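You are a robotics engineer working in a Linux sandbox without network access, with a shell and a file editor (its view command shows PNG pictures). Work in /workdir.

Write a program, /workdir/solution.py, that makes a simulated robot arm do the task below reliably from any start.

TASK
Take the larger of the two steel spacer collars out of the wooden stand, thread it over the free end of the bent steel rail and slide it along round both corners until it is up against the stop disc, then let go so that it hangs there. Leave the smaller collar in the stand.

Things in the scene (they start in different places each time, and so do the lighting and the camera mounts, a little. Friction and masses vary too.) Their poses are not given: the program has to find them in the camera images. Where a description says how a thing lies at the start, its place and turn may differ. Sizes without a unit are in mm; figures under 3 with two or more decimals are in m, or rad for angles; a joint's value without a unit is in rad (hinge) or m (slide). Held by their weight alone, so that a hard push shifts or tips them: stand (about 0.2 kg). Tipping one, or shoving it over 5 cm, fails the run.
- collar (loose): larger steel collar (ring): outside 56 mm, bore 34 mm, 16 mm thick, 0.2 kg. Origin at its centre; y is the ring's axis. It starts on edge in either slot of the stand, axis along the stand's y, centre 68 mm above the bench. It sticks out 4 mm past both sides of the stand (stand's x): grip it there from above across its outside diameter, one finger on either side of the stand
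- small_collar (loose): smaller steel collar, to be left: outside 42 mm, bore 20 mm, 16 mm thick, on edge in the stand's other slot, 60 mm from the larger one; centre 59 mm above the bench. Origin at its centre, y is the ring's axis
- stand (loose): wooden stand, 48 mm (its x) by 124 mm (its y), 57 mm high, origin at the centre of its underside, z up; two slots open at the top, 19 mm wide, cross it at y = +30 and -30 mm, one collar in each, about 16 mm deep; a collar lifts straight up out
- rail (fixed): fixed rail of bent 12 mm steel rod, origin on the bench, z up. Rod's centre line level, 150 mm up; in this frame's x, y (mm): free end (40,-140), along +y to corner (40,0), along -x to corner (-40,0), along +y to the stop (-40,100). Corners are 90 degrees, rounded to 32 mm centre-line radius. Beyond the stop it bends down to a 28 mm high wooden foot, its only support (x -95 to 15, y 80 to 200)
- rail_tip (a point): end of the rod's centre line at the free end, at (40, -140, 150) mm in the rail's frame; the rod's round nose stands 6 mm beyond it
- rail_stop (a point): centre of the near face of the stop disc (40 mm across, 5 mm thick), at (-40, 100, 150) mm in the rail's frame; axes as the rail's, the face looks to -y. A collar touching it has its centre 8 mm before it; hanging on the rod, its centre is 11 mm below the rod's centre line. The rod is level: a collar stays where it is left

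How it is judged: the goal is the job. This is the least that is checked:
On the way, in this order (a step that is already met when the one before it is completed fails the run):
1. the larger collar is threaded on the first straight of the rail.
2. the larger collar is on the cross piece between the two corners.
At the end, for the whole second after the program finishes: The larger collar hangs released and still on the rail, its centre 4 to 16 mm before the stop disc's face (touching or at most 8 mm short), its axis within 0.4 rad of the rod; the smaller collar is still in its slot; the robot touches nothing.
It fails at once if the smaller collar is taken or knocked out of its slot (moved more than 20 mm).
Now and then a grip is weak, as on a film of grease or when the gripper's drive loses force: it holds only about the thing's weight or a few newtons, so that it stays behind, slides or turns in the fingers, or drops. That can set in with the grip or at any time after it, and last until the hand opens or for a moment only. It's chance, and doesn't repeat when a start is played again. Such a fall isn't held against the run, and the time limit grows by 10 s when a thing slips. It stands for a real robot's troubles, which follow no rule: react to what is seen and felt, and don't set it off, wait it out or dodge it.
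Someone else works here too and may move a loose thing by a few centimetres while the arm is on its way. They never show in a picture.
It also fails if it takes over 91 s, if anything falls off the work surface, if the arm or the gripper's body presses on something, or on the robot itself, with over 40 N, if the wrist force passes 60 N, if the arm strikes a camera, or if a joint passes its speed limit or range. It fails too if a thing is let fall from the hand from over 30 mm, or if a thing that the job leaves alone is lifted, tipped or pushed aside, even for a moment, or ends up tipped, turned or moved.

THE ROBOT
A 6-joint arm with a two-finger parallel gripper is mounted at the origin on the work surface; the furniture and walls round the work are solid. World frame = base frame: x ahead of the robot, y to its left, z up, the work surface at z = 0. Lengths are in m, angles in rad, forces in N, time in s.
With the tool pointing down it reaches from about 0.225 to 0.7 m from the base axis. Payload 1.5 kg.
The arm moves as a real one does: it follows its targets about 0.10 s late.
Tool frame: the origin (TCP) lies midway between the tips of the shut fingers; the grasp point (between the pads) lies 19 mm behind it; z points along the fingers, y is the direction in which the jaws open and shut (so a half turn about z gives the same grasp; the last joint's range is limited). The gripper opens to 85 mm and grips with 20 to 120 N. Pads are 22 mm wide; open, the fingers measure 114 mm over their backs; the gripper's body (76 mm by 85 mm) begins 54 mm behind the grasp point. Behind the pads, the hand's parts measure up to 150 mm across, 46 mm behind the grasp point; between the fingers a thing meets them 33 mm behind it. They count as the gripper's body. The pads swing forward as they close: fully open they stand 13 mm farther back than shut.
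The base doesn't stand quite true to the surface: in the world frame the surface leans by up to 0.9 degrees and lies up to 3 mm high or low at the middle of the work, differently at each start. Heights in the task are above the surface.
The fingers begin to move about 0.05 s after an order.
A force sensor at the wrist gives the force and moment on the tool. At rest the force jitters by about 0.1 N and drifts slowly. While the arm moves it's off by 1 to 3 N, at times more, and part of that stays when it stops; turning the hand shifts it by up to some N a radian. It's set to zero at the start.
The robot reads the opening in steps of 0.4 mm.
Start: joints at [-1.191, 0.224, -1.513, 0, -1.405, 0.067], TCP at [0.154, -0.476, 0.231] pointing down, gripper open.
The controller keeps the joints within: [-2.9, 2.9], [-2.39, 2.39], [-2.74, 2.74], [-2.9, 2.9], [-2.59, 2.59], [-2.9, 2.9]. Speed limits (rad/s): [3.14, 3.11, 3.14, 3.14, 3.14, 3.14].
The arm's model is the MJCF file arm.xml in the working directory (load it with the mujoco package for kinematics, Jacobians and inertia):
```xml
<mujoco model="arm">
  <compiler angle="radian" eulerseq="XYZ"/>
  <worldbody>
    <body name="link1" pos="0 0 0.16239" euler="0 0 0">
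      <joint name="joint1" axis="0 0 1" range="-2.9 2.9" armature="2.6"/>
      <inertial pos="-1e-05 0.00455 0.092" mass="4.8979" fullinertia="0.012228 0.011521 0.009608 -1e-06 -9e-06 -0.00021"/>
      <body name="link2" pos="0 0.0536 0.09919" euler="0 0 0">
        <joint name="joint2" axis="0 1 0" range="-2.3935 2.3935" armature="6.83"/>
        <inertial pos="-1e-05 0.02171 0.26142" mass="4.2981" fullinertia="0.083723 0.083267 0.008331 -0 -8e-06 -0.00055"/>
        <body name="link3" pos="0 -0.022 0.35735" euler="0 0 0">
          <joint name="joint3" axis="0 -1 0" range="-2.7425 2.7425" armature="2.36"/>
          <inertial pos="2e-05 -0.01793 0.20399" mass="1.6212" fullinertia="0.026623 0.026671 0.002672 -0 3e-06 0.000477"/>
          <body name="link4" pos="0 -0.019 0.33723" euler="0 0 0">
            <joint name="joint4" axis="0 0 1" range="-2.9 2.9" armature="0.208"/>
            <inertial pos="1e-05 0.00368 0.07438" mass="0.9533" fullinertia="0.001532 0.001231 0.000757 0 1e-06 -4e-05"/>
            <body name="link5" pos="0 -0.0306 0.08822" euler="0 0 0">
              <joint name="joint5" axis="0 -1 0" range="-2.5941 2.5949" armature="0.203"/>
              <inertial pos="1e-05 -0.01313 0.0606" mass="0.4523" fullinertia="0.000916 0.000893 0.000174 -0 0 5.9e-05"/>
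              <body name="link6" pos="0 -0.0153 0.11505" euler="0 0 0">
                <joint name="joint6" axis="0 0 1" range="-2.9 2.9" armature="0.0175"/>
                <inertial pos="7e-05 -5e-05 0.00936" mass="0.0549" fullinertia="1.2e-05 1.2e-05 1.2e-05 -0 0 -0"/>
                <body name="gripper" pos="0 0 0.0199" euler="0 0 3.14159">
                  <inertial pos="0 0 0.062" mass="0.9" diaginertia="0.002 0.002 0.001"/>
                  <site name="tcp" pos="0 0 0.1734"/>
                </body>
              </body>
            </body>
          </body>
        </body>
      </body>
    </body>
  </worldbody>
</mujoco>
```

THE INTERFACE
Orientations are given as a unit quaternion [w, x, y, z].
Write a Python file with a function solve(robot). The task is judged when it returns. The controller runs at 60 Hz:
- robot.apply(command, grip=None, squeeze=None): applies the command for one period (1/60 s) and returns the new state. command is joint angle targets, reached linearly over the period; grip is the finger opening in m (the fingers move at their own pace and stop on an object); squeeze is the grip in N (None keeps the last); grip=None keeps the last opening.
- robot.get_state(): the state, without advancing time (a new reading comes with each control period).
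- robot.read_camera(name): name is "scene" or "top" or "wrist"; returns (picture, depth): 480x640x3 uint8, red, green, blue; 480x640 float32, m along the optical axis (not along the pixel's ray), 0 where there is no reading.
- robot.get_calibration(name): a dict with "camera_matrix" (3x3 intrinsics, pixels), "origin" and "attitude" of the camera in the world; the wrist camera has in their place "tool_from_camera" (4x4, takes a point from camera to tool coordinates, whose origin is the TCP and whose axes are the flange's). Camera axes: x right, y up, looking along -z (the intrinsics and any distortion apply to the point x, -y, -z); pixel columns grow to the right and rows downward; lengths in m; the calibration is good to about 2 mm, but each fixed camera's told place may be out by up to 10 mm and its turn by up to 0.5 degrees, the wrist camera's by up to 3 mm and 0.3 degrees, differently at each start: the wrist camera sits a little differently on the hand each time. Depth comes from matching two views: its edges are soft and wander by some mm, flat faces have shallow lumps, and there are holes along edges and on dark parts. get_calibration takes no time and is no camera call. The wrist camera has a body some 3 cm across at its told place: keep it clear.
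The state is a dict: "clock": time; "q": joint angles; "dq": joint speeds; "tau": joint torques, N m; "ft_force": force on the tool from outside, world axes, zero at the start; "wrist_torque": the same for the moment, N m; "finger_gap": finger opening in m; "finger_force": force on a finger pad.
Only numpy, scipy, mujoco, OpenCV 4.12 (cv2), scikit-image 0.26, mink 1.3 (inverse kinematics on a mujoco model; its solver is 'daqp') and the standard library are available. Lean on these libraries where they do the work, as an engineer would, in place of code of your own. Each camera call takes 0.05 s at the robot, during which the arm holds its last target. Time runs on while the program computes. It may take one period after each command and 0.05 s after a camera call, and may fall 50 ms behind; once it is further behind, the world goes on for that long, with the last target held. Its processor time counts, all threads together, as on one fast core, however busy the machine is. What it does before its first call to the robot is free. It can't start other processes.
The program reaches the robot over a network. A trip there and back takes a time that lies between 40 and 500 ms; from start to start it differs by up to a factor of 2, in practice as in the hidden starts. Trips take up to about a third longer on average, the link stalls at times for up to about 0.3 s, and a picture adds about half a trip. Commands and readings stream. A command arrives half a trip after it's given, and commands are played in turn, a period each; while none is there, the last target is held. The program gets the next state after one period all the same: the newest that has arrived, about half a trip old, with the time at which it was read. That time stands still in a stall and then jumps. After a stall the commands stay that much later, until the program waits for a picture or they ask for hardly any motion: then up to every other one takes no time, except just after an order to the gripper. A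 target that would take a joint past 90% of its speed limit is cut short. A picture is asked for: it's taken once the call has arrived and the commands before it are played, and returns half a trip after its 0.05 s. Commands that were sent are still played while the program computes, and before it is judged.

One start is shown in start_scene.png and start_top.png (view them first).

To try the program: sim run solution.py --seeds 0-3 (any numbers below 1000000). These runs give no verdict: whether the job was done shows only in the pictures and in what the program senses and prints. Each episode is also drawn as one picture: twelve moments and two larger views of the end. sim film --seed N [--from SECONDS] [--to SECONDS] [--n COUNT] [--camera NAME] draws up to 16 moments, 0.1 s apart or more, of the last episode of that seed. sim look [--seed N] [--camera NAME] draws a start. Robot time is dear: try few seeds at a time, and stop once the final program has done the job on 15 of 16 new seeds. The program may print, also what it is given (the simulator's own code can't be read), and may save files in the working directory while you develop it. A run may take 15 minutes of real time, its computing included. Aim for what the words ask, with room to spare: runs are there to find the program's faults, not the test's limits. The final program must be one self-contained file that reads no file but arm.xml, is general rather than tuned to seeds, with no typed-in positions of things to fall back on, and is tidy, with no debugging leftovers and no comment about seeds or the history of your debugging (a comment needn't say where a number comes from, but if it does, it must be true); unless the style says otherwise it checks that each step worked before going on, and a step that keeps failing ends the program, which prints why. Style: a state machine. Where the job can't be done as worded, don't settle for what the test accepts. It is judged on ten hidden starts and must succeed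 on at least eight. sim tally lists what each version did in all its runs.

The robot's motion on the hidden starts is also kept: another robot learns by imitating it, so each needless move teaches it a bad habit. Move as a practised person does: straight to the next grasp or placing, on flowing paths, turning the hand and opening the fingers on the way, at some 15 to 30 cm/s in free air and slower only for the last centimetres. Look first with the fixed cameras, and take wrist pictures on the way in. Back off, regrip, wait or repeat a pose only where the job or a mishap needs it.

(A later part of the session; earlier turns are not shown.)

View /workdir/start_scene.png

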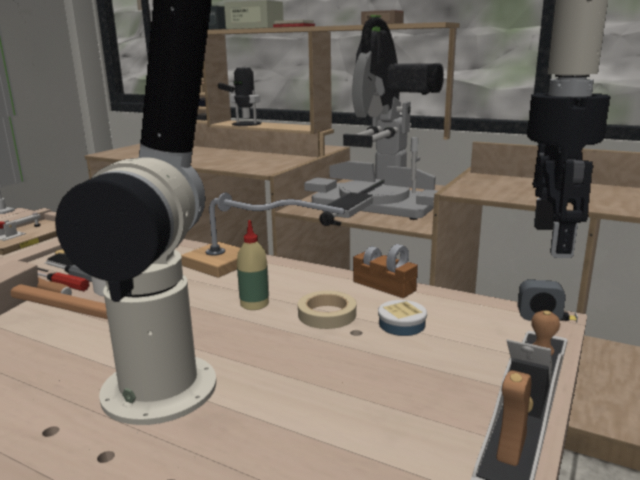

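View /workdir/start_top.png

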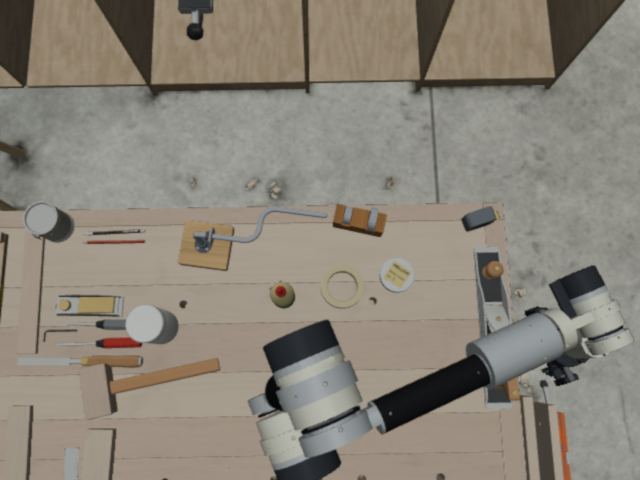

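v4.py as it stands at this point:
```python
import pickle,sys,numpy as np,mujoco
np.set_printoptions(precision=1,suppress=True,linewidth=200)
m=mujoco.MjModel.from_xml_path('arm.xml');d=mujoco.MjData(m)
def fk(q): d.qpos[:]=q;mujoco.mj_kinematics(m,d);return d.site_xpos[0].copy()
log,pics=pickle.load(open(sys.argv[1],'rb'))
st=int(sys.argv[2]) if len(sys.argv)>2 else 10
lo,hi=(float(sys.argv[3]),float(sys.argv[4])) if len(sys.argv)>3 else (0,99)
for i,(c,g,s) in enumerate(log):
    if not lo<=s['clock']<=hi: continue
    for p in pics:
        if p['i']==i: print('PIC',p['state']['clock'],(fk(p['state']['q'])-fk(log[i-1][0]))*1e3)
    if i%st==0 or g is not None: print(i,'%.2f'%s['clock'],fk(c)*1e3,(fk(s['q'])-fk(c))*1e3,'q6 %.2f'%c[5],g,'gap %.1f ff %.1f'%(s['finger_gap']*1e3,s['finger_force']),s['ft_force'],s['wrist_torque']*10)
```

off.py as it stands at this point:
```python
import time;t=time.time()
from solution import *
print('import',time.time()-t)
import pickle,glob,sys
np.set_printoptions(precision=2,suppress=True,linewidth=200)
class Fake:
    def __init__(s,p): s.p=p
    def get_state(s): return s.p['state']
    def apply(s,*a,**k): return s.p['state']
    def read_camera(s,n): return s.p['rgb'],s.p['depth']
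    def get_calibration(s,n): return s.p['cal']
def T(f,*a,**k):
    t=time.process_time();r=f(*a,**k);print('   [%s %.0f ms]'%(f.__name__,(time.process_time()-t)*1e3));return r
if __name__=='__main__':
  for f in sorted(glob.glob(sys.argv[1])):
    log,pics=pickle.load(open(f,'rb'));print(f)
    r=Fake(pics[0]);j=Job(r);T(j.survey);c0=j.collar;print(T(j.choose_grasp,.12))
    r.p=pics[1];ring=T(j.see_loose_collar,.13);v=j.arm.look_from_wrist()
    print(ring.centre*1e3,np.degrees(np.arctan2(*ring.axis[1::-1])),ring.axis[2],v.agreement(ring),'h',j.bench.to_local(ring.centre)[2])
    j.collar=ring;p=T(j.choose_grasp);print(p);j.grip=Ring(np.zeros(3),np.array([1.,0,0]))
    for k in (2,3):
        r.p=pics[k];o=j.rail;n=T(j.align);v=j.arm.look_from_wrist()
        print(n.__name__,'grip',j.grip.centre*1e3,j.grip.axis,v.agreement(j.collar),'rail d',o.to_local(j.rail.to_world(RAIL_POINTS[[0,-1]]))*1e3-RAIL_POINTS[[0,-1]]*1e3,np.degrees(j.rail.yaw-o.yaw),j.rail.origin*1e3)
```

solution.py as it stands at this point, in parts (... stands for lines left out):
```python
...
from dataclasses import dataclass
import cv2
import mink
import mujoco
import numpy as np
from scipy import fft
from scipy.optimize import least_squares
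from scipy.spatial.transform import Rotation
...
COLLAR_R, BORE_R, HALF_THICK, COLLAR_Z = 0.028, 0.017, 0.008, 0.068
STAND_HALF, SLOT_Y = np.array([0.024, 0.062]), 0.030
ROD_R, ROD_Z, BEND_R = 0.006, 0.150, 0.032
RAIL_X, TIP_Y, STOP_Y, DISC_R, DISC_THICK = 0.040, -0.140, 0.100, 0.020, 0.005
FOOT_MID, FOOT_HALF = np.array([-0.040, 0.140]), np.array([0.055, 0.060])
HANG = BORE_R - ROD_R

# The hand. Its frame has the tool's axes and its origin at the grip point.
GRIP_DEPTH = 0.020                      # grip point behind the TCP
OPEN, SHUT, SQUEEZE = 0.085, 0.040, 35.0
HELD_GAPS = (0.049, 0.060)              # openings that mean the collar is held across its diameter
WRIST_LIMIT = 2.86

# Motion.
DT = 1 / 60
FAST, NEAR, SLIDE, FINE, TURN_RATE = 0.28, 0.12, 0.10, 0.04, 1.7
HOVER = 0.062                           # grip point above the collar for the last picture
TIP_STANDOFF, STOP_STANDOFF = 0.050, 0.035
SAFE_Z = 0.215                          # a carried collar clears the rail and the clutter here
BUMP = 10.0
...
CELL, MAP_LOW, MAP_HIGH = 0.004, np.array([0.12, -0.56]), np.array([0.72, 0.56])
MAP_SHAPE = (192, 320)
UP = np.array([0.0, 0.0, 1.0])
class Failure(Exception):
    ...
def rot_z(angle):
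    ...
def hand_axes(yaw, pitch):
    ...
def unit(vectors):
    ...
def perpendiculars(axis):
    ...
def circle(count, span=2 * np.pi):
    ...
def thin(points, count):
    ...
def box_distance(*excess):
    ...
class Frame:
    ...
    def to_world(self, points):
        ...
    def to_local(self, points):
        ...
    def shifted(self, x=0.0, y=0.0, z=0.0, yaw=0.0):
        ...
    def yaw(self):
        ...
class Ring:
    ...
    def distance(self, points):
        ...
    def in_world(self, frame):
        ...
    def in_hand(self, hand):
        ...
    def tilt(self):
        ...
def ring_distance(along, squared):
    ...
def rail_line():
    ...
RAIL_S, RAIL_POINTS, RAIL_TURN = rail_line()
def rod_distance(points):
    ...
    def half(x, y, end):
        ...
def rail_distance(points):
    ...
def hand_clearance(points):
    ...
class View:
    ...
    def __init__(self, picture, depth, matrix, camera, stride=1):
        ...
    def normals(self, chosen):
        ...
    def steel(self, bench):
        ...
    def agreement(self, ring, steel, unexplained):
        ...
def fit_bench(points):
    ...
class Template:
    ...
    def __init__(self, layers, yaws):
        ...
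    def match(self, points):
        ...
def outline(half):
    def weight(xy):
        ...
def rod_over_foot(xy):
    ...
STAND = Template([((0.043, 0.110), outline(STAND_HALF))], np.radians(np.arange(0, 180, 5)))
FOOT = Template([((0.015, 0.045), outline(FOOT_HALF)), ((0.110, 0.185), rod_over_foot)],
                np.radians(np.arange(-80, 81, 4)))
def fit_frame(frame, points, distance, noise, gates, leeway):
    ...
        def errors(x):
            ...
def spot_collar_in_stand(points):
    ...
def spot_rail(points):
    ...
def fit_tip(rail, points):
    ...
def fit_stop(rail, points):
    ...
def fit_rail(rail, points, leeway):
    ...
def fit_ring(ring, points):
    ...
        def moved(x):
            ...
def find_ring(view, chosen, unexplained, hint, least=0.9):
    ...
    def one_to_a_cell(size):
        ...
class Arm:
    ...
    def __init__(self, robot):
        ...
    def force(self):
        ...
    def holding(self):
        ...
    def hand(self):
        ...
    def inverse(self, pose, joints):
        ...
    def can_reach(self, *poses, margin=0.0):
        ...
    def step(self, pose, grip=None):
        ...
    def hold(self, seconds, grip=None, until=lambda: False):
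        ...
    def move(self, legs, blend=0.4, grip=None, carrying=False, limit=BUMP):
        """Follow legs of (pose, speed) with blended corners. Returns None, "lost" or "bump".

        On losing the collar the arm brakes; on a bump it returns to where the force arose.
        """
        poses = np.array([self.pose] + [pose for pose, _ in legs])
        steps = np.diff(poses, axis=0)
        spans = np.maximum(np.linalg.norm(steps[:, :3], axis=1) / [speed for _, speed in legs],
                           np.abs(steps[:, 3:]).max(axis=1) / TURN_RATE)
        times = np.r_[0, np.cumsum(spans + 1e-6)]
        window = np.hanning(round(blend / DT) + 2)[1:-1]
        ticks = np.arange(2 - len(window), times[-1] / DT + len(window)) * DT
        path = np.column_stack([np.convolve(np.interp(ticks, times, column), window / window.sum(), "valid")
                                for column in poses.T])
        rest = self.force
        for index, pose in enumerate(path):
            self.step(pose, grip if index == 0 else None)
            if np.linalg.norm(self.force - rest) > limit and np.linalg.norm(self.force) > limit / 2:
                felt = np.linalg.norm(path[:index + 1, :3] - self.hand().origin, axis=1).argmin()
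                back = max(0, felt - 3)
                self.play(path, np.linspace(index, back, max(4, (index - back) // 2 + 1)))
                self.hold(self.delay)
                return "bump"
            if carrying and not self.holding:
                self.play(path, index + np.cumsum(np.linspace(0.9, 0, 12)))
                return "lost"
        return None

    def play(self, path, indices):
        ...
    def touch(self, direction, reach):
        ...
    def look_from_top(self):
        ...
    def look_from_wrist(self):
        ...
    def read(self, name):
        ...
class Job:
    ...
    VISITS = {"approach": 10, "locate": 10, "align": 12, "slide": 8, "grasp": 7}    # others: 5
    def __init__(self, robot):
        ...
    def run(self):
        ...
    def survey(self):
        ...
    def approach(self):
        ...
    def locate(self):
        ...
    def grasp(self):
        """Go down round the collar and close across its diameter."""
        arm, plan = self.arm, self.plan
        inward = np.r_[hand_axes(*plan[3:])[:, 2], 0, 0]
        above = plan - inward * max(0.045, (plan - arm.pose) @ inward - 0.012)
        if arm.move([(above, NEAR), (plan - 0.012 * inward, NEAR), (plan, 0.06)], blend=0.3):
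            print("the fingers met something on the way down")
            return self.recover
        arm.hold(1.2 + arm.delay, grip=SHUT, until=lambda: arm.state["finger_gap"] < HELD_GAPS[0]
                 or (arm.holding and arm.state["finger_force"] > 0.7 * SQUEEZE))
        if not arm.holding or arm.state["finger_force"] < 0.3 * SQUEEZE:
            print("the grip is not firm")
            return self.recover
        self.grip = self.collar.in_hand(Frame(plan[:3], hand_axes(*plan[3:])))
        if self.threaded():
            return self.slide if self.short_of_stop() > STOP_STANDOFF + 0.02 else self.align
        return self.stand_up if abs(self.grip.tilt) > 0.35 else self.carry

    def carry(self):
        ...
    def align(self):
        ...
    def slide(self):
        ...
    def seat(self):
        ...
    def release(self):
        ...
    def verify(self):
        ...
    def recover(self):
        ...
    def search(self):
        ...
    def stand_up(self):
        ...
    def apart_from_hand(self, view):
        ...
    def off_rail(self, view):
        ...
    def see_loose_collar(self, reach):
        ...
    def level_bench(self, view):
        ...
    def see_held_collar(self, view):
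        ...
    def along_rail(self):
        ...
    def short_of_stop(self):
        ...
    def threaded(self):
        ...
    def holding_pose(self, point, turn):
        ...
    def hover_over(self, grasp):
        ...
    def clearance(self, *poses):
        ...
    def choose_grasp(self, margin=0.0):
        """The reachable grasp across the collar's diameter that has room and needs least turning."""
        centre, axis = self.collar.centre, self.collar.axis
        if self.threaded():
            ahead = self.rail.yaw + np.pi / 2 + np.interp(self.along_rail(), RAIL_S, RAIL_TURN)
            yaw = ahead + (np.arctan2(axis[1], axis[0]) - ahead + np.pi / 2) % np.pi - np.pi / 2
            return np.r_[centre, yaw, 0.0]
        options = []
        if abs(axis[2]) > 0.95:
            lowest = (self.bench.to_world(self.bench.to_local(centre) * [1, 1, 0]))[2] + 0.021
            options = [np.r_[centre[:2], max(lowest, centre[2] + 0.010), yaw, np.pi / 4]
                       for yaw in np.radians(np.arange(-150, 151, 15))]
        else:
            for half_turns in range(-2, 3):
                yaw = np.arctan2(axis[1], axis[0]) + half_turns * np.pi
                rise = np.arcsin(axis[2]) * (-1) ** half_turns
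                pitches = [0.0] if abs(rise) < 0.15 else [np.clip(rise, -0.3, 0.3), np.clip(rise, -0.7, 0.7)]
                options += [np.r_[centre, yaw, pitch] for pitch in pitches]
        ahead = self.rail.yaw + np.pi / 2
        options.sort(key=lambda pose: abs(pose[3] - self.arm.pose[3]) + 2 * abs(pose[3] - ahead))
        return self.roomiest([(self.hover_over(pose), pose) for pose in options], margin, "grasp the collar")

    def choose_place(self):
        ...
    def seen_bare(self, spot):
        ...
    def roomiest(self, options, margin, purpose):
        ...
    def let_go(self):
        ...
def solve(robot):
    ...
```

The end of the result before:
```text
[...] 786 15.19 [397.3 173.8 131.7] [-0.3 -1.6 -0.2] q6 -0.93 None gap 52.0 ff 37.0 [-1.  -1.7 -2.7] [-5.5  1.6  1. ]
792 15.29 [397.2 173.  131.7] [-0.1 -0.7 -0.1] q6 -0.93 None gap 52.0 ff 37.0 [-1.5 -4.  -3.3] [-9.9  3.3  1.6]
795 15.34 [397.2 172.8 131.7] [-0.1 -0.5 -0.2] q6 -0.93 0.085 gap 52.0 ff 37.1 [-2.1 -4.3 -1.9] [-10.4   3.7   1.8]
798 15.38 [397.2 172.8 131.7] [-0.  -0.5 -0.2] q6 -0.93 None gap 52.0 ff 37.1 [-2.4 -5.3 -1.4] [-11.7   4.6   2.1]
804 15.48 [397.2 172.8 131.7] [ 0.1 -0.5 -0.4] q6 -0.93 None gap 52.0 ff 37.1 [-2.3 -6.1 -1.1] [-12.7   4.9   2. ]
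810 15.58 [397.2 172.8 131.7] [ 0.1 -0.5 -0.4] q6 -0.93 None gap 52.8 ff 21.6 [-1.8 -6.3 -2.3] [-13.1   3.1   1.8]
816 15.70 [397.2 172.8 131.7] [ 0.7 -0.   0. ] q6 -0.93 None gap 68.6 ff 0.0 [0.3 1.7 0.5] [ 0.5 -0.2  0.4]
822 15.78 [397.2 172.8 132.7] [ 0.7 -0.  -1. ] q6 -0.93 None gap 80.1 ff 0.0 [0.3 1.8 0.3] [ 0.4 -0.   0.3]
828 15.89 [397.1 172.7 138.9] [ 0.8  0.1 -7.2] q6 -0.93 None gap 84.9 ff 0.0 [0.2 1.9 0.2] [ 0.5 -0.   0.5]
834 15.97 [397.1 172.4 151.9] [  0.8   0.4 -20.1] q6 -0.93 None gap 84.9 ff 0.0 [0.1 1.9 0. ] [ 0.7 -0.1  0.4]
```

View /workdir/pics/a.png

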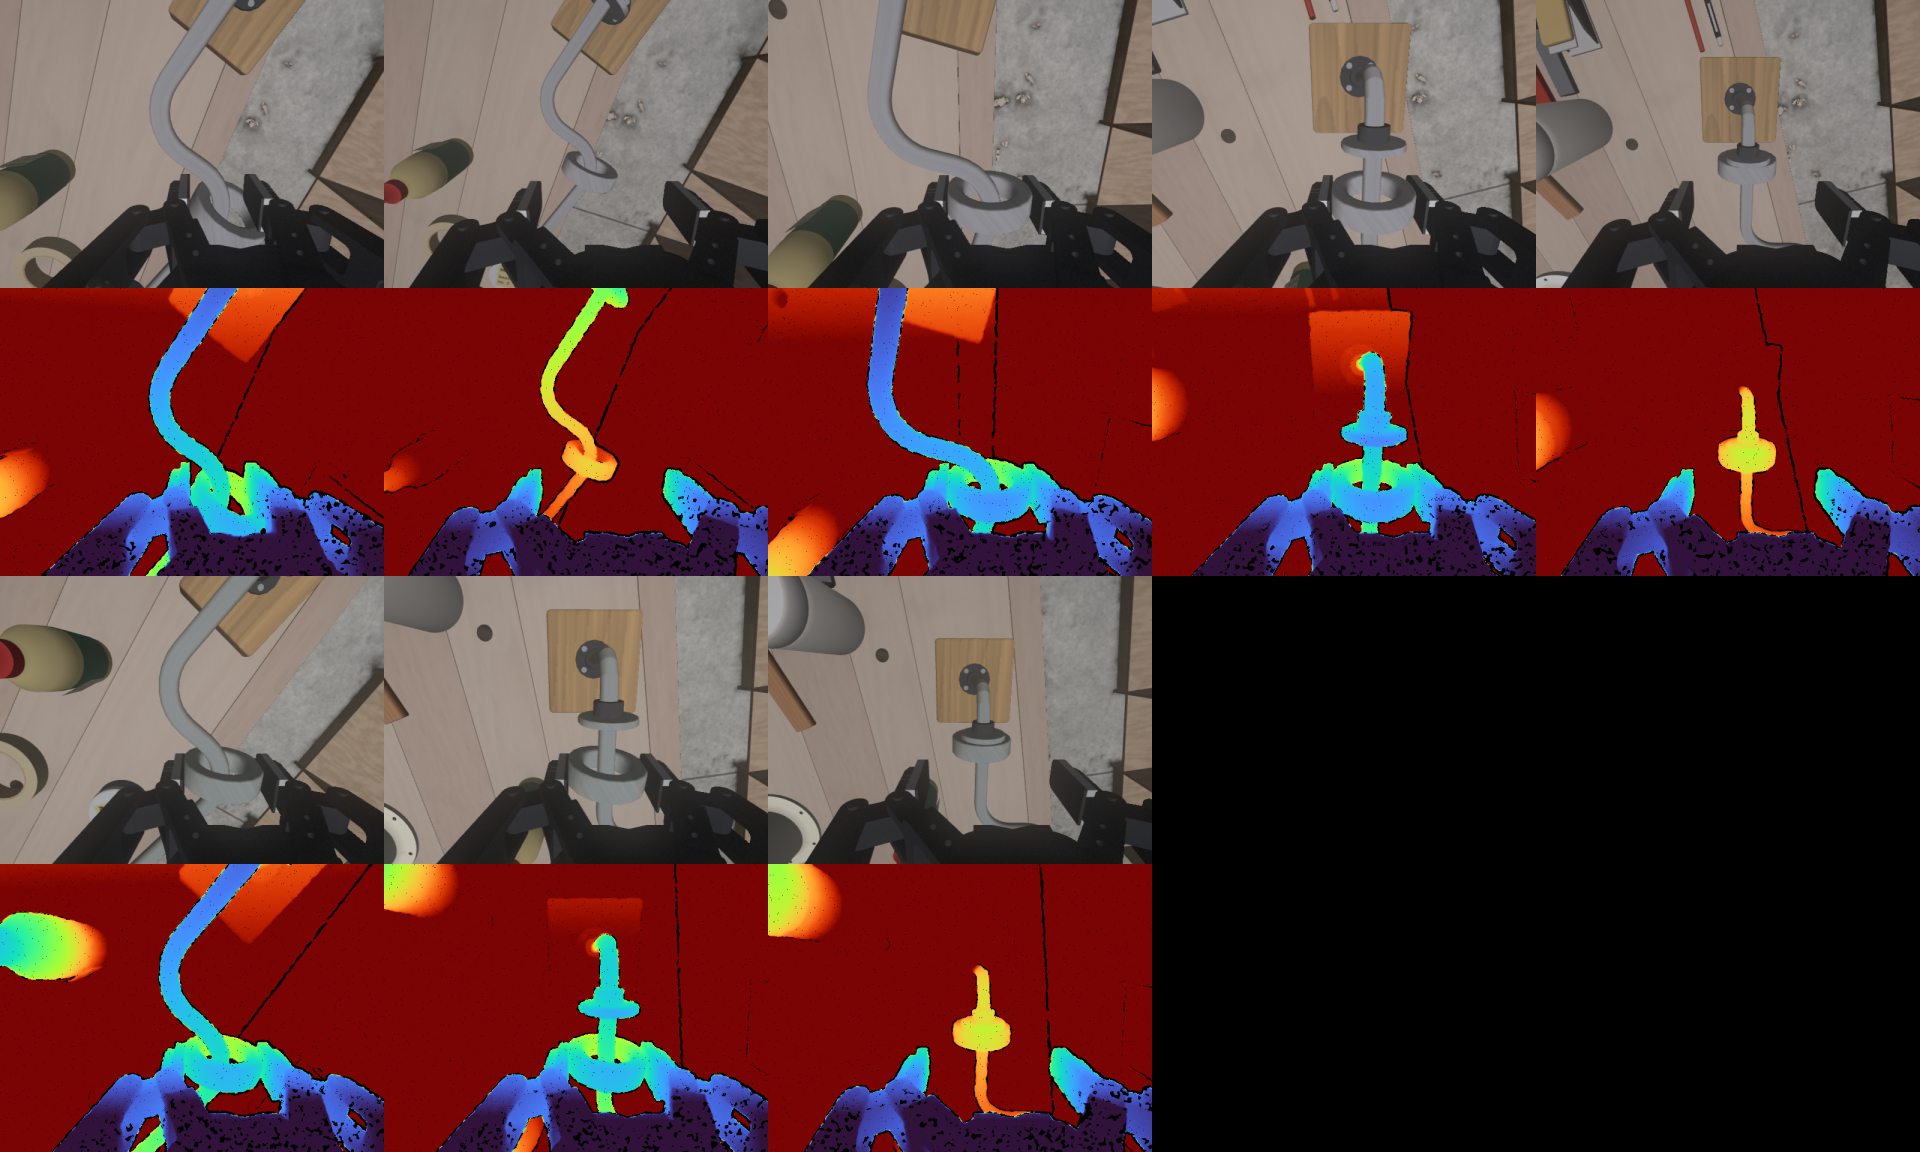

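```bash
cd /workdir; python - <<'E'
s=open('solution.py').read()
def R(a,b):
    global s
    assert s.count(a)==1,a
    s=s.replace(a,b)
R("0.085, 0.040, 35.0","0.085, 0.046, 35.0")
R("np.linalg.norm(self.force) > limit / 2:","self.force @ self.force > rest @ rest:")
R("""                self.play(path, np.linspace(index, back, max(4, (index - back) // 2 + 1)))
""","""                ease = (1 - np.cos(np.linspace(0, np.pi, 8 + round(1.3 * (index - back))))) / 2
                self.play(path, index + (back - index) * ease)
""")
R("""        if self.threaded():
            return self.slide if""","""        if self.threaded():
            arm.hold(0.1)       # the closing pads press the collar onto the rod; let that force build
            return self.slide if""")
open('solution.py','w').write(s)
E
mv data/r_* old/; sed -i 's/+14: grip/+20: grip/' drop.py
i=0; for t in 0.25 0.75 1.1 1.55; do i=$((i+1)); (cat solution.py; echo "TIMES=[$t]"; cat drop.py rec.py) > td$i.py; sim run td$i.py --seeds $((16+i)); done
```

```text
seed 17: ran (24.12 s, 0.26 s of it while the program computed)
  peaks (forces smoothed over 0.04 s; joint_speed as a share of its limit): {'wrist_N': 8.55, 'joint_speed': 0.57}
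  printed:
      0.0 s  survey
    forced drop after 0.25
      0.3 s  approach
      3.1 s  locate
      3.8 s  grasp
      5.3 s  carry
      6.7 s  recover
      6.7 s  search
      8.1 s  approach
      9.4 s  locate
     10.0 s  grasp
     11.6 s  carry
     12.7 s  align
     13.4 s  slide
     17.7 s  align
     18.4 s  seat
     20.9 s  release
     22.0 s  verify
    done: the collar hangs 0.0 mm from the stop, 0.02 rad askew
    data/r_15408_15582.pkl
seed 17 drawn, picture: /workdir/pics/film_25_17.png
1 run
seed 18: ran (10.02 s, 0.21 s of it while the program computed)
  peaks (forces smoothed over 0.04 s; joint_speed as a share of its limit): {'wrist_N': 3.49, 'joint_speed': 0.39}
  printed:
      0.0 s  survey
    forced drop after 0.75
      0.4 s  approach
      3.0 s  locate
      3.8 s  grasp
      5.3 s  carry
      6.5 s  align
      7.2 s  recover
      7.2 s  search
      8.5 s  approach
    stopped: there is no room to grasp the collar
    data/r_11835_15606.pkl
seed 18 drawn, picture: /workdir/pics/film_26_18.png
1 run
seed 19: ran (40.2 s, 0.55 s of it while the program computed)
  peaks (forces smoothed over 0.04 s; joint_speed as a share of its limit): {'wrist_N': 18.15, 'joint_speed': 0.71}
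  printed:
      0.0 s  survey
    forced drop after 1.1
      0.3 s  approach
      3.0 s  locate
      3.6 s  grasp
      5.1 s  carry
      6.7 s  align
      7.2 s  recover
      7.2 s  search
      9.9 s  approach
     11.4 s  locate
     11.9 s  grasp
     14.1 s  stand_up
     25.3 s  approach
     26.3 s  locate
     26.9 s  grasp
     28.3 s  carry
     30.0 s  align
     30.6 s  slide
     34.8 s  align
     35.2 s  seat
     37.1 s  release
     38.2 s  verify
    done: the collar hangs 0.0 mm from the stop, 0.02 rad askew
    data/r_13530_15686.pkl
seed 19 drawn, picture: /workdir/pics/film_27_19.png
1 run
seed 20: ran (29.87 s, 0.4 s of it while the program computed)
  peaks (forces smoothed over 0.04 s; joint_speed as a share of its limit): {'wrist_N': 13.88, 'joint_speed': 0.57}
  printed:
      0.0 s  survey
    forced drop after 1.55
      0.3 s  approach
      2.4 s  locate
      2.9 s  approach
      5.3 s  locate
      5.8 s  grasp
      7.2 s  carry
      8.8 s  align
      9.3 s  slide
     10.0 s  recover
     10.7 s  locate
     11.2 s  approach
     13.7 s  locate
     14.2 s  grasp
     16.4 s  carry
     19.2 s  align
     19.7 s  slide
     24.1 s  align
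     24.7 s  seat
     26.8 s  release
     27.9 s  verify
    done: the collar hangs 0.0 mm from the stop, 0.03 rad askew
    data/r_15782_15746.pkl
seed 20 drawn, picture: /workdir/pics/film_28_20.png
1 run
```

```bash
cd /workdir; cat > v7.py <<'E'
import pickle,sys,cv2,numpy as np
rows=[]
for f in sys.argv[1:]:
    log,pics=pickle.load(open(f,'rb'));W=[cv2.resize(p['rgb'][...,::-1],(320,240),interpolation=cv2.INTER_AREA) for p in pics][1:7]
    rows.append(np.hstack(W+[W[0]*0]*(6-len(W))))
cv2.imwrite('pics/a.png',np.vstack(rows))
E
python v7.py data/r_15408* data/r_11835* data/r_13530* data/r_15782*; sim film --seed 19 --from 11 --to 28 --n 16; python v4.py data/r_13530* 20 12 26
```

View /workdir/pics/a.png

```text
picture: /workdir/pics/part_0_19.png
580 12.37 [441.3 -73.   85.5] [  1.5 -17.3  15.1] q6 -2.34 None gap 84.9 ff 0.0 [-0.3 -0.2 -0.2] [-4.6 -0.2 -0.1]
600 12.70 [441.3 -44.7  57.2] [  1.4 -28.5  28.7] q6 -2.36 None gap 84.9 ff 0.0 [-0.2 -1.1 -0.1] [-4.6  0.1 -0.1]
620 13.03 [441.3 -16.5  28.9] [  0.3 -28.4  28.6] q6 -2.38 None gap 84.9 ff 0.0 [-0.5 -0.4 -0.6] [-4.6 -0.1 -0. ]
640 13.37 [441.3   1.8  10.6] [  0.1 -17.7  17.7] q6 -2.39 None gap 84.9 ff 0.0 [-0.3  0.1 -0.5] [-4.5 -0.1 -0. ]
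650 13.53 [441.3   2.7   9.8] [-0.3 -6.5  6.6] q6 -2.39 0.046 gap 84.9 ff 0.0 [ 0.2 -0.2 -0.6] [-4.6  0.1  0. ]
660 13.70 [441.3   2.7   9.8] [-0.2 -0.8  0.8] q6 -2.39 None gap 84.9 ff 0.0 [-0.4 -0.3 -0. ] [-4.6 -0.   0.1]
680 14.03 [441.3   2.7   9.8] [ 0.1 -0.  -0. ] q6 -2.39 None gap 56.1 ff 0.0 [-0.5 -0.4 -0.2] [-4.5 -0.1 -0. ]
700 14.34 [441.3  -6.7  19.1] [ 0.5  9.7 -9.1] q6 -2.39 None gap 51.7 ff 35.5 [-2.  -2.  10.7] [6.9 1.1 1.9]
720 14.68 [441.3 -34.8  47.2] [ -3.3  33.9 -34.3] q6 -2.37 None gap 51.3 ff 36.7 [-0.9  0.7 -3.5] [-7.5  0.5  0.3]
740 15.03 [441.3 -63.1  75.5] [  0.4  29.1 -29.4] q6 -2.35 None gap 51.3 ff 36.8 [-0.1 -0.2 -1.2] [-7.4 -0.1  0.1]
760 15.30 [441.3 -87.6 100. ] [ -0.1  36.2 -36.2] q6 -2.34 None gap 51.3 ff 36.8 [-0.6 -0.6 -3. ] [-7.5  0.  -0. ]
PIC 16.175 [ 0.3 -0.3  0.3]
780 16.28 [441.3 -89.2 101.7] [ 0.3 -0.3  0.3] q6 -2.33 None gap 51.3 ff 36.7 [-0.2 -0.2 -2.8] [-7.4 -0.  -0. ]
800 16.60 [441.3 -89.2 150.7] [  0.3  -0.3 -48.7] q6 -2.28 None gap 51.3 ff 36.7 [-0.3 -0.  -2.9] [-7.3  0.  -0.2]
820 16.94 [ 451.8 -112.6  197.6] [-11.6  23.7 -49. ] q6 -2.00 None gap 51.3 ff 36.7 [-1.  -0.6 -3.3] [-7.4  0.  -0.1]
840 17.27 [ 468.8 -164.5  195. ] [-17.7  48.    5.2] q6 -1.28 None gap 51.3 ff 36.7 [-0.3 -1.9 -2. ] [-4.8  0.8 -0. ]
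860 17.58 [ 479.5 -212.1  198.2] [-15.9  50.1   2.1] q6 -0.78 None gap 51.3 ff 37.0 [-1.  -0.9 -4.1] [ 0.2 -0.2  0.1]
880 17.93 [ 482.8 -226.6  156.7] [-4.9 14.9 48.5] q6 -0.67 None gap 51.3 ff 37.0 [-0.9 -0.  -1.6] [ 3.7 -4.4  0.1]
900 18.27 [ 482.8 -226.6   90. ] [ 1.2  0.  74.5] q6 -0.62 None gap 51.3 ff 37.1 [-0.8 -0.3 -2.1] [ 4.  -6.4 -0. ]
920 18.58 [ 482.8 -226.6   41. ] [ 0.6 -0.9 59. ] q6 -0.58 None gap 51.3 ff 37.1 [ 0.4 -1.1 -2.1] [ 4.2 -6.6  0. ]
940 18.95 [ 482.8 -226.6   27.3] [-0.6 -0.4 13.3] q6 -0.57 None gap 51.3 ff 37.1 [-1.  -0.1 -2.7] [ 4.5 -7.   0.1]
960 19.27 [ 482.8 -226.6   19.1] [-0.6 -0.4  9.1] q6 -0.57 None gap 51.3 ff 37.1 [ 0.4 -0.2 -2.6] [ 4.2 -6.6  0.1]
980 19.57 [ 482.8 -226.6   19. ] [-1.5 -0.2 -0.5] q6 -0.57 None gap 51.3 ff 37.1 [-0.2 -0.1 -2.7] [ 4.4 -6.7  0.1]
1000 19.94 [ 482.8 -226.6   18.9] [-0.6 -0.4 -0.2] q6 -0.57 None gap 51.3 ff 37.1 [-0.2 -0.1 -2. ] [ 4.1 -6.7  0.1]
1020 20.26 [ 482.8 -226.6   18.3] [-0.2 -0.2  0.6] q6 -0.57 None gap 51.3 ff 37.1 [-0.4 -0.2 -2.3] [ 4.3 -6.8 -0.1]
1040 20.58 [ 482.8 -226.6   17.6] [0.4 0.1 1. ] q6 -0.57 None gap 51.3 ff 37.1 [-0.3  0.2 -2.4] [ 4.2 -6.6  0.1]
1060 20.94 [ 482.8 -226.6   17. ] [-0.1  0.1  0.6] q6 -0.57 None gap 51.3 ff 37.1 [-0.2 -0.2 -2.3] [ 4.2 -6.7 -0.1]
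1080 21.23 [ 482.8 -226.6   16.4] [0.  0.1 0.6] q6 -0.57 None gap 51.3 ff 37.1 [-0.2 -0.1 -2.2] [ 4.2 -6.7 -0.1]
1100 21.59 [ 482.8 -226.6   15.7] [0.1 0.1 0.5] q6 -0.57 None gap 51.3 ff 37.1 [-0.7 -0.3 -2.5] [ 4.3 -6.7 -0.1]
1120 21.94 [ 482.8 -226.6   15.1] [0.2 0.2 0.6] q6 -0.57 None gap 51.3 ff 37.1 [-0.1 -0.5 -2.4] [ 4.1 -6.6  0.1]
1140 22.28 [ 482.8 -226.6   14.5] [0.2 0.2 0.5] q6 -0.56 None gap 51.3 ff 37.1 [-0.   0.1 -2.5] [ 4.2 -6.6 -0. ]
1160 22.59 [ 482.8 -226.6   13.8] [-0.   0.2  0.7] q6 -0.56 None gap 51.3 ff 37.1 [-0.3 -0.2 -2.4] [ 4.3 -6.9  0.1]
1180 22.93 [ 482.8 -226.6   13.2] [0.1 0.2 0.6] q6 -0.56 None gap 51.3 ff 37.1 [-0.3  0.  -2.2] [ 4.4 -6.7  0. ]
1200 23.27 [ 482.8 -226.6   12.6] [0.1 0.2 0.4] q6 -0.56 None gap 51.3 ff 37.1 [-0.3 -0.2 -2.4] [ 4.5 -6.8 -0.1]
1220 23.61 [ 482.8 -226.6   11.9] [-0.1  0.2  0.6] q6 -0.56 None gap 51.3 ff 37.1 [-0.4 -0.  -2.6] [ 4.4 -6.7 -0. ]
1240 23.94 [ 482.8 -226.6   11.3] [-0.2  0.2  0.7] q6 -0.56 None gap 51.3 ff 37.2 [-0.1  0.2  0.4] [ 2.4 -3.8 -0.1]
1259 24.26 [ 482.8 -226.6   12. ] [ 0.   0.2 -0.2] q6 -0.56 0.085 gap 51.3 ff 37.3 [-0.8  1.   4.6] [ 0.6  2.2 -1.8]
1260 24.27 [ 482.8 -226.6   12. ] [ 0.   0.2 -0.2] q6 -0.56 None gap 51.3 ff 37.3 [-0.8  1.2  4.7] [ 0.5  2.4 -1.8]
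1280 24.60 [ 482.8 -226.6   12. ] [ 0.3  0.1 -0.6] q6 -0.56 None gap 63.1 ff 0.0 [-0.2 -0.1 -0.6] [ 2.5 -4.  -0.2]
1300 24.92 [ 498.  -216.8   29.6] [-14.9  -9.7 -18.2] q6 -0.58 None gap 84.9 ff 0.0 [-0. -0. -0.] [ 2.4 -4.   0.1]
1320 25.28 [ 513.2 -207.1   47.1] [-13.2 -12.3 -16.8] q6 -0.59 None gap 84.9 ff 0.0 [0.5 0.9 0. ] [ 2.3 -4.1  0.1]
1322 25.32 [ 513.2 -207.1   47.1] [-12.9 -11.4 -16.1] q6 -0.59 0.085 gap 84.9 ff 0.0 [-0.4 -0.4 -1. ] [ 2.5 -4.1  0.3]
1340 25.61 [ 508.  -210.3   49.6] [ 5.8  2.4 -2.6] q6 -0.60 None gap 84.9 ff 0.0 [ 0.2 -0.3  0.1] [ 2.6 -3.8  0. ]
1360 25.93 [ 487.5 -223.1   62.5] [ 22.6  17.7 -19.2] q6 -0.80 None gap 84.9 ff 0.0 [-0.4  1.4 -1.3] [ 2.8 -4.1  0.1]
```

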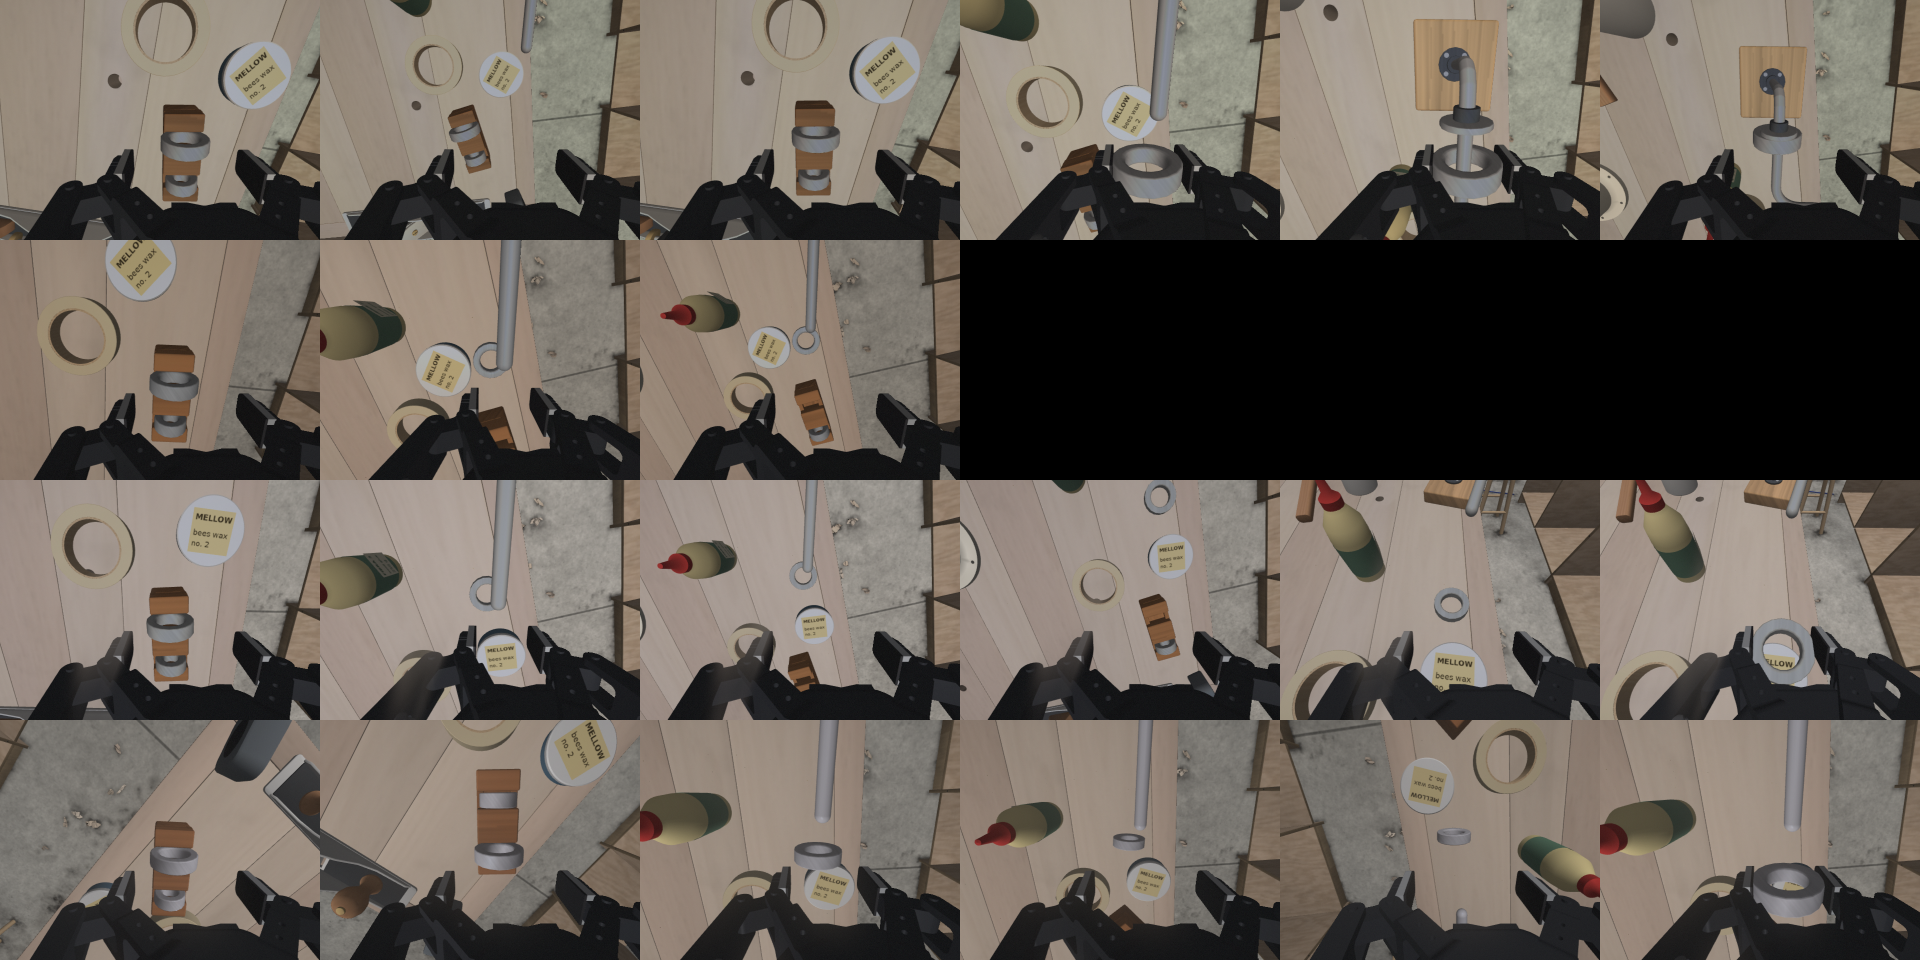

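```bash
cd /workdir; cat > off5.py <<'E'
from off import *
oa=View.agreement;sc=[]
def ag(s,r,*a):
    x=oa(s,r,*a);sc.append((round(float(x),2),(r.centre*1e3).round()));return x
View.agreement=ag
for f in ('data/r_13530*','data/r_11835*'):
    log,pics=pickle.load(open(glob.glob(f)[0],'rb'))
    r=Fake(pics[0]);j=Job(r);j.survey()
    r.p=pics[1];j.collar=j.see_loose_collar(.13)
    r.p=pics[3];j.arm=Arm(r);j.collar=Ring(j.arm.hand().origin,UP);sc.clear();ring=T(j.see_loose_collar,.45);print(ring,sc)
j.collar=ring
for pitch in (np.pi/4,-np.pi/4):
  for yaw in np.radians(np.arange(-180,181,15)):
    p=np.r_[ring.centre[:2],ring.centre[2]+.012,yaw,pitch];h=j.hover_over(p)
    print(round(pitch,1),round(np.degrees(yaw)),np.array([j.clearance(x) for x in np.linspace(h,p,4)])*1e3,j.arm.can_reach(h,p))
import pickle
for f in glob.glob('old/r_*')+glob.glob('data/r_*'):
    log,_=pickle.load(open(f,'rb'));g=np.array([[s['finger_gap']*1e3,s['finger_force']] for c,_,s in log]);h=g[g[:,0]<54.5]
    print(f,len(h),np.percentile(h[:,1],[2,50]),np.percentile(h[:,0],[1,50]))
E
OMP_NUM_THREADS=1 python off5.py
```

```text
import 1.891171932220459
   [see_loose_collar 144 ms]
None [(0.0, array([449., -39., 234.])), (0.0, array([449., -39., 234.])), (0.43, array([ 440., -105.,   21.])), (0.42, array([ 437., -106.,   21.])), (0.0, array([440., -14.,  21.])), (0.43, array([ 442., -106.,   21.])), (0.42, array([ 442., -106.,   21.])), (0.42, array([ 442., -106.,   21.]))]
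   [see_loose_collar 166 ms]
Ring(centre=array([ 0.44, -0.04,  0.01]), axis=array([-0.02, -0.02,  1.  ])) [(0.0, array([447., -59., 234.])), (0.0, array([447., -59., 234.])), (0.99, array([443., -42.,  11.])), (0.68, array([ 420., -223.,   50.])), (0.39, array([381., -28.,  24.])), (0.35, array([412., -64.,  25.])), (0.38, array([377., -25.,  24.])), (0.0, array([379., -26.,  39.]))]
0.8 -180 [12. 12. 12. 12.] False
0.8 -165 [12. 12. 12. 12.] False
0.8 -150 [12.   11.38 12.    7.28] True
0.8 -135 [-9.99 -3.76 -1.92 -2.47] True
0.8 -120 [-18.26 -20.34 -20.34 -20.34] True
0.8 -105 [-18.67 -38.3  -38.3  -38.3 ] True
0.8 -90 [-18.09 -18.83 -18.83 -18.83] True
0.8 -75 [ -6.01  -3.59  -0.93 -19.18] True
0.8 -60 [ -5.2    2.77   5.89 -13.8 ] True
0.8 -45 [-15.97 -15.97 -15.97 -15.97] True
0.8 -30 [-24.47 -24.47 -24.47 -24.47] False
0.8 -15 [-7.19 -3.42 -3.42 -3.42] False
0.8 0 [ 5.4   5.08 12.   -1.57] False
0.8 15 [12.   12.    2.9  -1.75] True
0.8 30 [12.   12.    1.31 -4.86] True
0.8 45 [12.   11.13  1.63 -7.64] True
0.8 60 [12.   12.    2.23 -7.85] True
0.8 75 [12.   12.    2.42 -7.28] True
0.8 90 [12.   12.    2.22 -7.52] True
0.8 105 [12.   12.    2.41 -7.8 ] True
0.8 120 [12.   12.    1.38 -2.5 ] True
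0.8 135 [12.   12.    1.28 -4.55] True
0.8 150 [12.   12.   12.    3.16] True
0.8 165 [12.   12.   12.   11.08] False
0.8 180 [12. 12. 12. 12.] False
-0.8 -180 [ 5.4   4.81 11.95 -1.59] False
-0.8 -165 [12.   12.    2.9  -1.75] True
-0.8 -150 [12.   12.    1.31 -4.86] True
-0.8 -135 [12.   11.13  1.63 -7.64] True
-0.8 -120 [ 12.    12.     2.23 -10.43] True
-0.8 -105 [ 12.    12.    -9.42 -18.17] True
-0.8 -90 [12.   12.    1.91 -7.52] True
-0.8 -75 [12.   12.    2.41 -7.8 ] True
-0.8 -60 [12.   12.    1.38 -2.5 ] True
-0.8 -45 [12.   12.    1.28 -4.55] True
-0.8 -30 [12.   12.   12.    3.16] True
-0.8 -15 [12.   12.   12.   11.08] True
-0.8 0 [12. 12. 12. 12.] True
-0.8 15 [12. 12. 12. 12.] True
-0.8 30 [12.   11.38 12.    7.28] True
-0.8 45 [-9.99 -3.76 -1.92 -2.47] True
-0.8 60 [-18.26 -20.34 -20.34 -20.34] True
-0.8 75 [-18.67 -38.3  -38.3  -38.3 ] True
-0.8 90 [-18.09 -18.83 -18.83 -18.83] True
-0.8 105 [-6.01 -3.59 -0.93 -7.42] True
-0.8 120 [-5.2   2.77  5.87 -7.52] True
-0.8 135 [-15.97 -15.97 -15.97 -17.99] True
-0.8 150 [-24.47 -24.47 -24.47 -24.47] True
-0.8 165 [-7.19 -3.42 -3.42 -3.42] False
-0.8 180 [ 5.4   4.81 11.95 -1.59] False
old/r_17892_14780.pkl 537 [23.18 59.27] [51.29 51.29]
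old/r_17656_15173.pkl 515 [40.62 40.66] [52.03 52.03]
old/r_14514_15147.pkl 568 [39.54 39.57] [52.03 52.03]
old/r_15266_15333.pkl 793 [ 6.53 40.14] [52.03 52.03]
old/r_16717_14778.pkl 533 [53.42 53.43] [51.66 51.66]
old/r_13938_15176.pkl 495 [39.88 44.59] [51.66 51.66]
old/r_13096_15293.pkl 495 [38.63 44.34] [51.66 51.66]
old/r_17721_15322.pkl 522 [39.48 39.49] [52.03 52.03]
old/r_12938_15323.pkl 525 [39.3  39.33] [52.03 52.03]
old/r_16776_15294.pkl 521 [39.2  39.23] [52.03 52.03]
old/r_14766_14780.pkl 534 [53.54 54.25] [51.66 51.66]
old/r_15161_15183.pkl 500 [18.1  44.88] [51.66 51.66]
old/r_14766_15147.pkl 488 [40.17 40.23] [52.03 52.03]
old/r_14254_15511.pkl 670 [ 7.16 37.17] [40.22 52.03]
old/r_13687_15506.pkl 547 [36.53 37.03] [52.03 52.03]
old/r_12986_15466.pkl 507 [37.28 37.28] [52.03 53.14]
old/r_16029_15187.pkl 479 [41.3  41.34] [52.03 52.03]
old/r_14652_15294.pkl 519 [40.89 40.95] [52.03 52.03]
data/r_15782_15746.pkl 721 [ 0.   37.48] [46.13 53.14]
data/r_15408_15582.pkl 610 [ 0.   37.27] [46.13 52.77]
data/r_13530_15686.pkl 1199 [19.31 37.11] [46.13 51.66]
data/r_11835_15606.pkl 94 [ 0.   39.06] [46.13 52.03]
```

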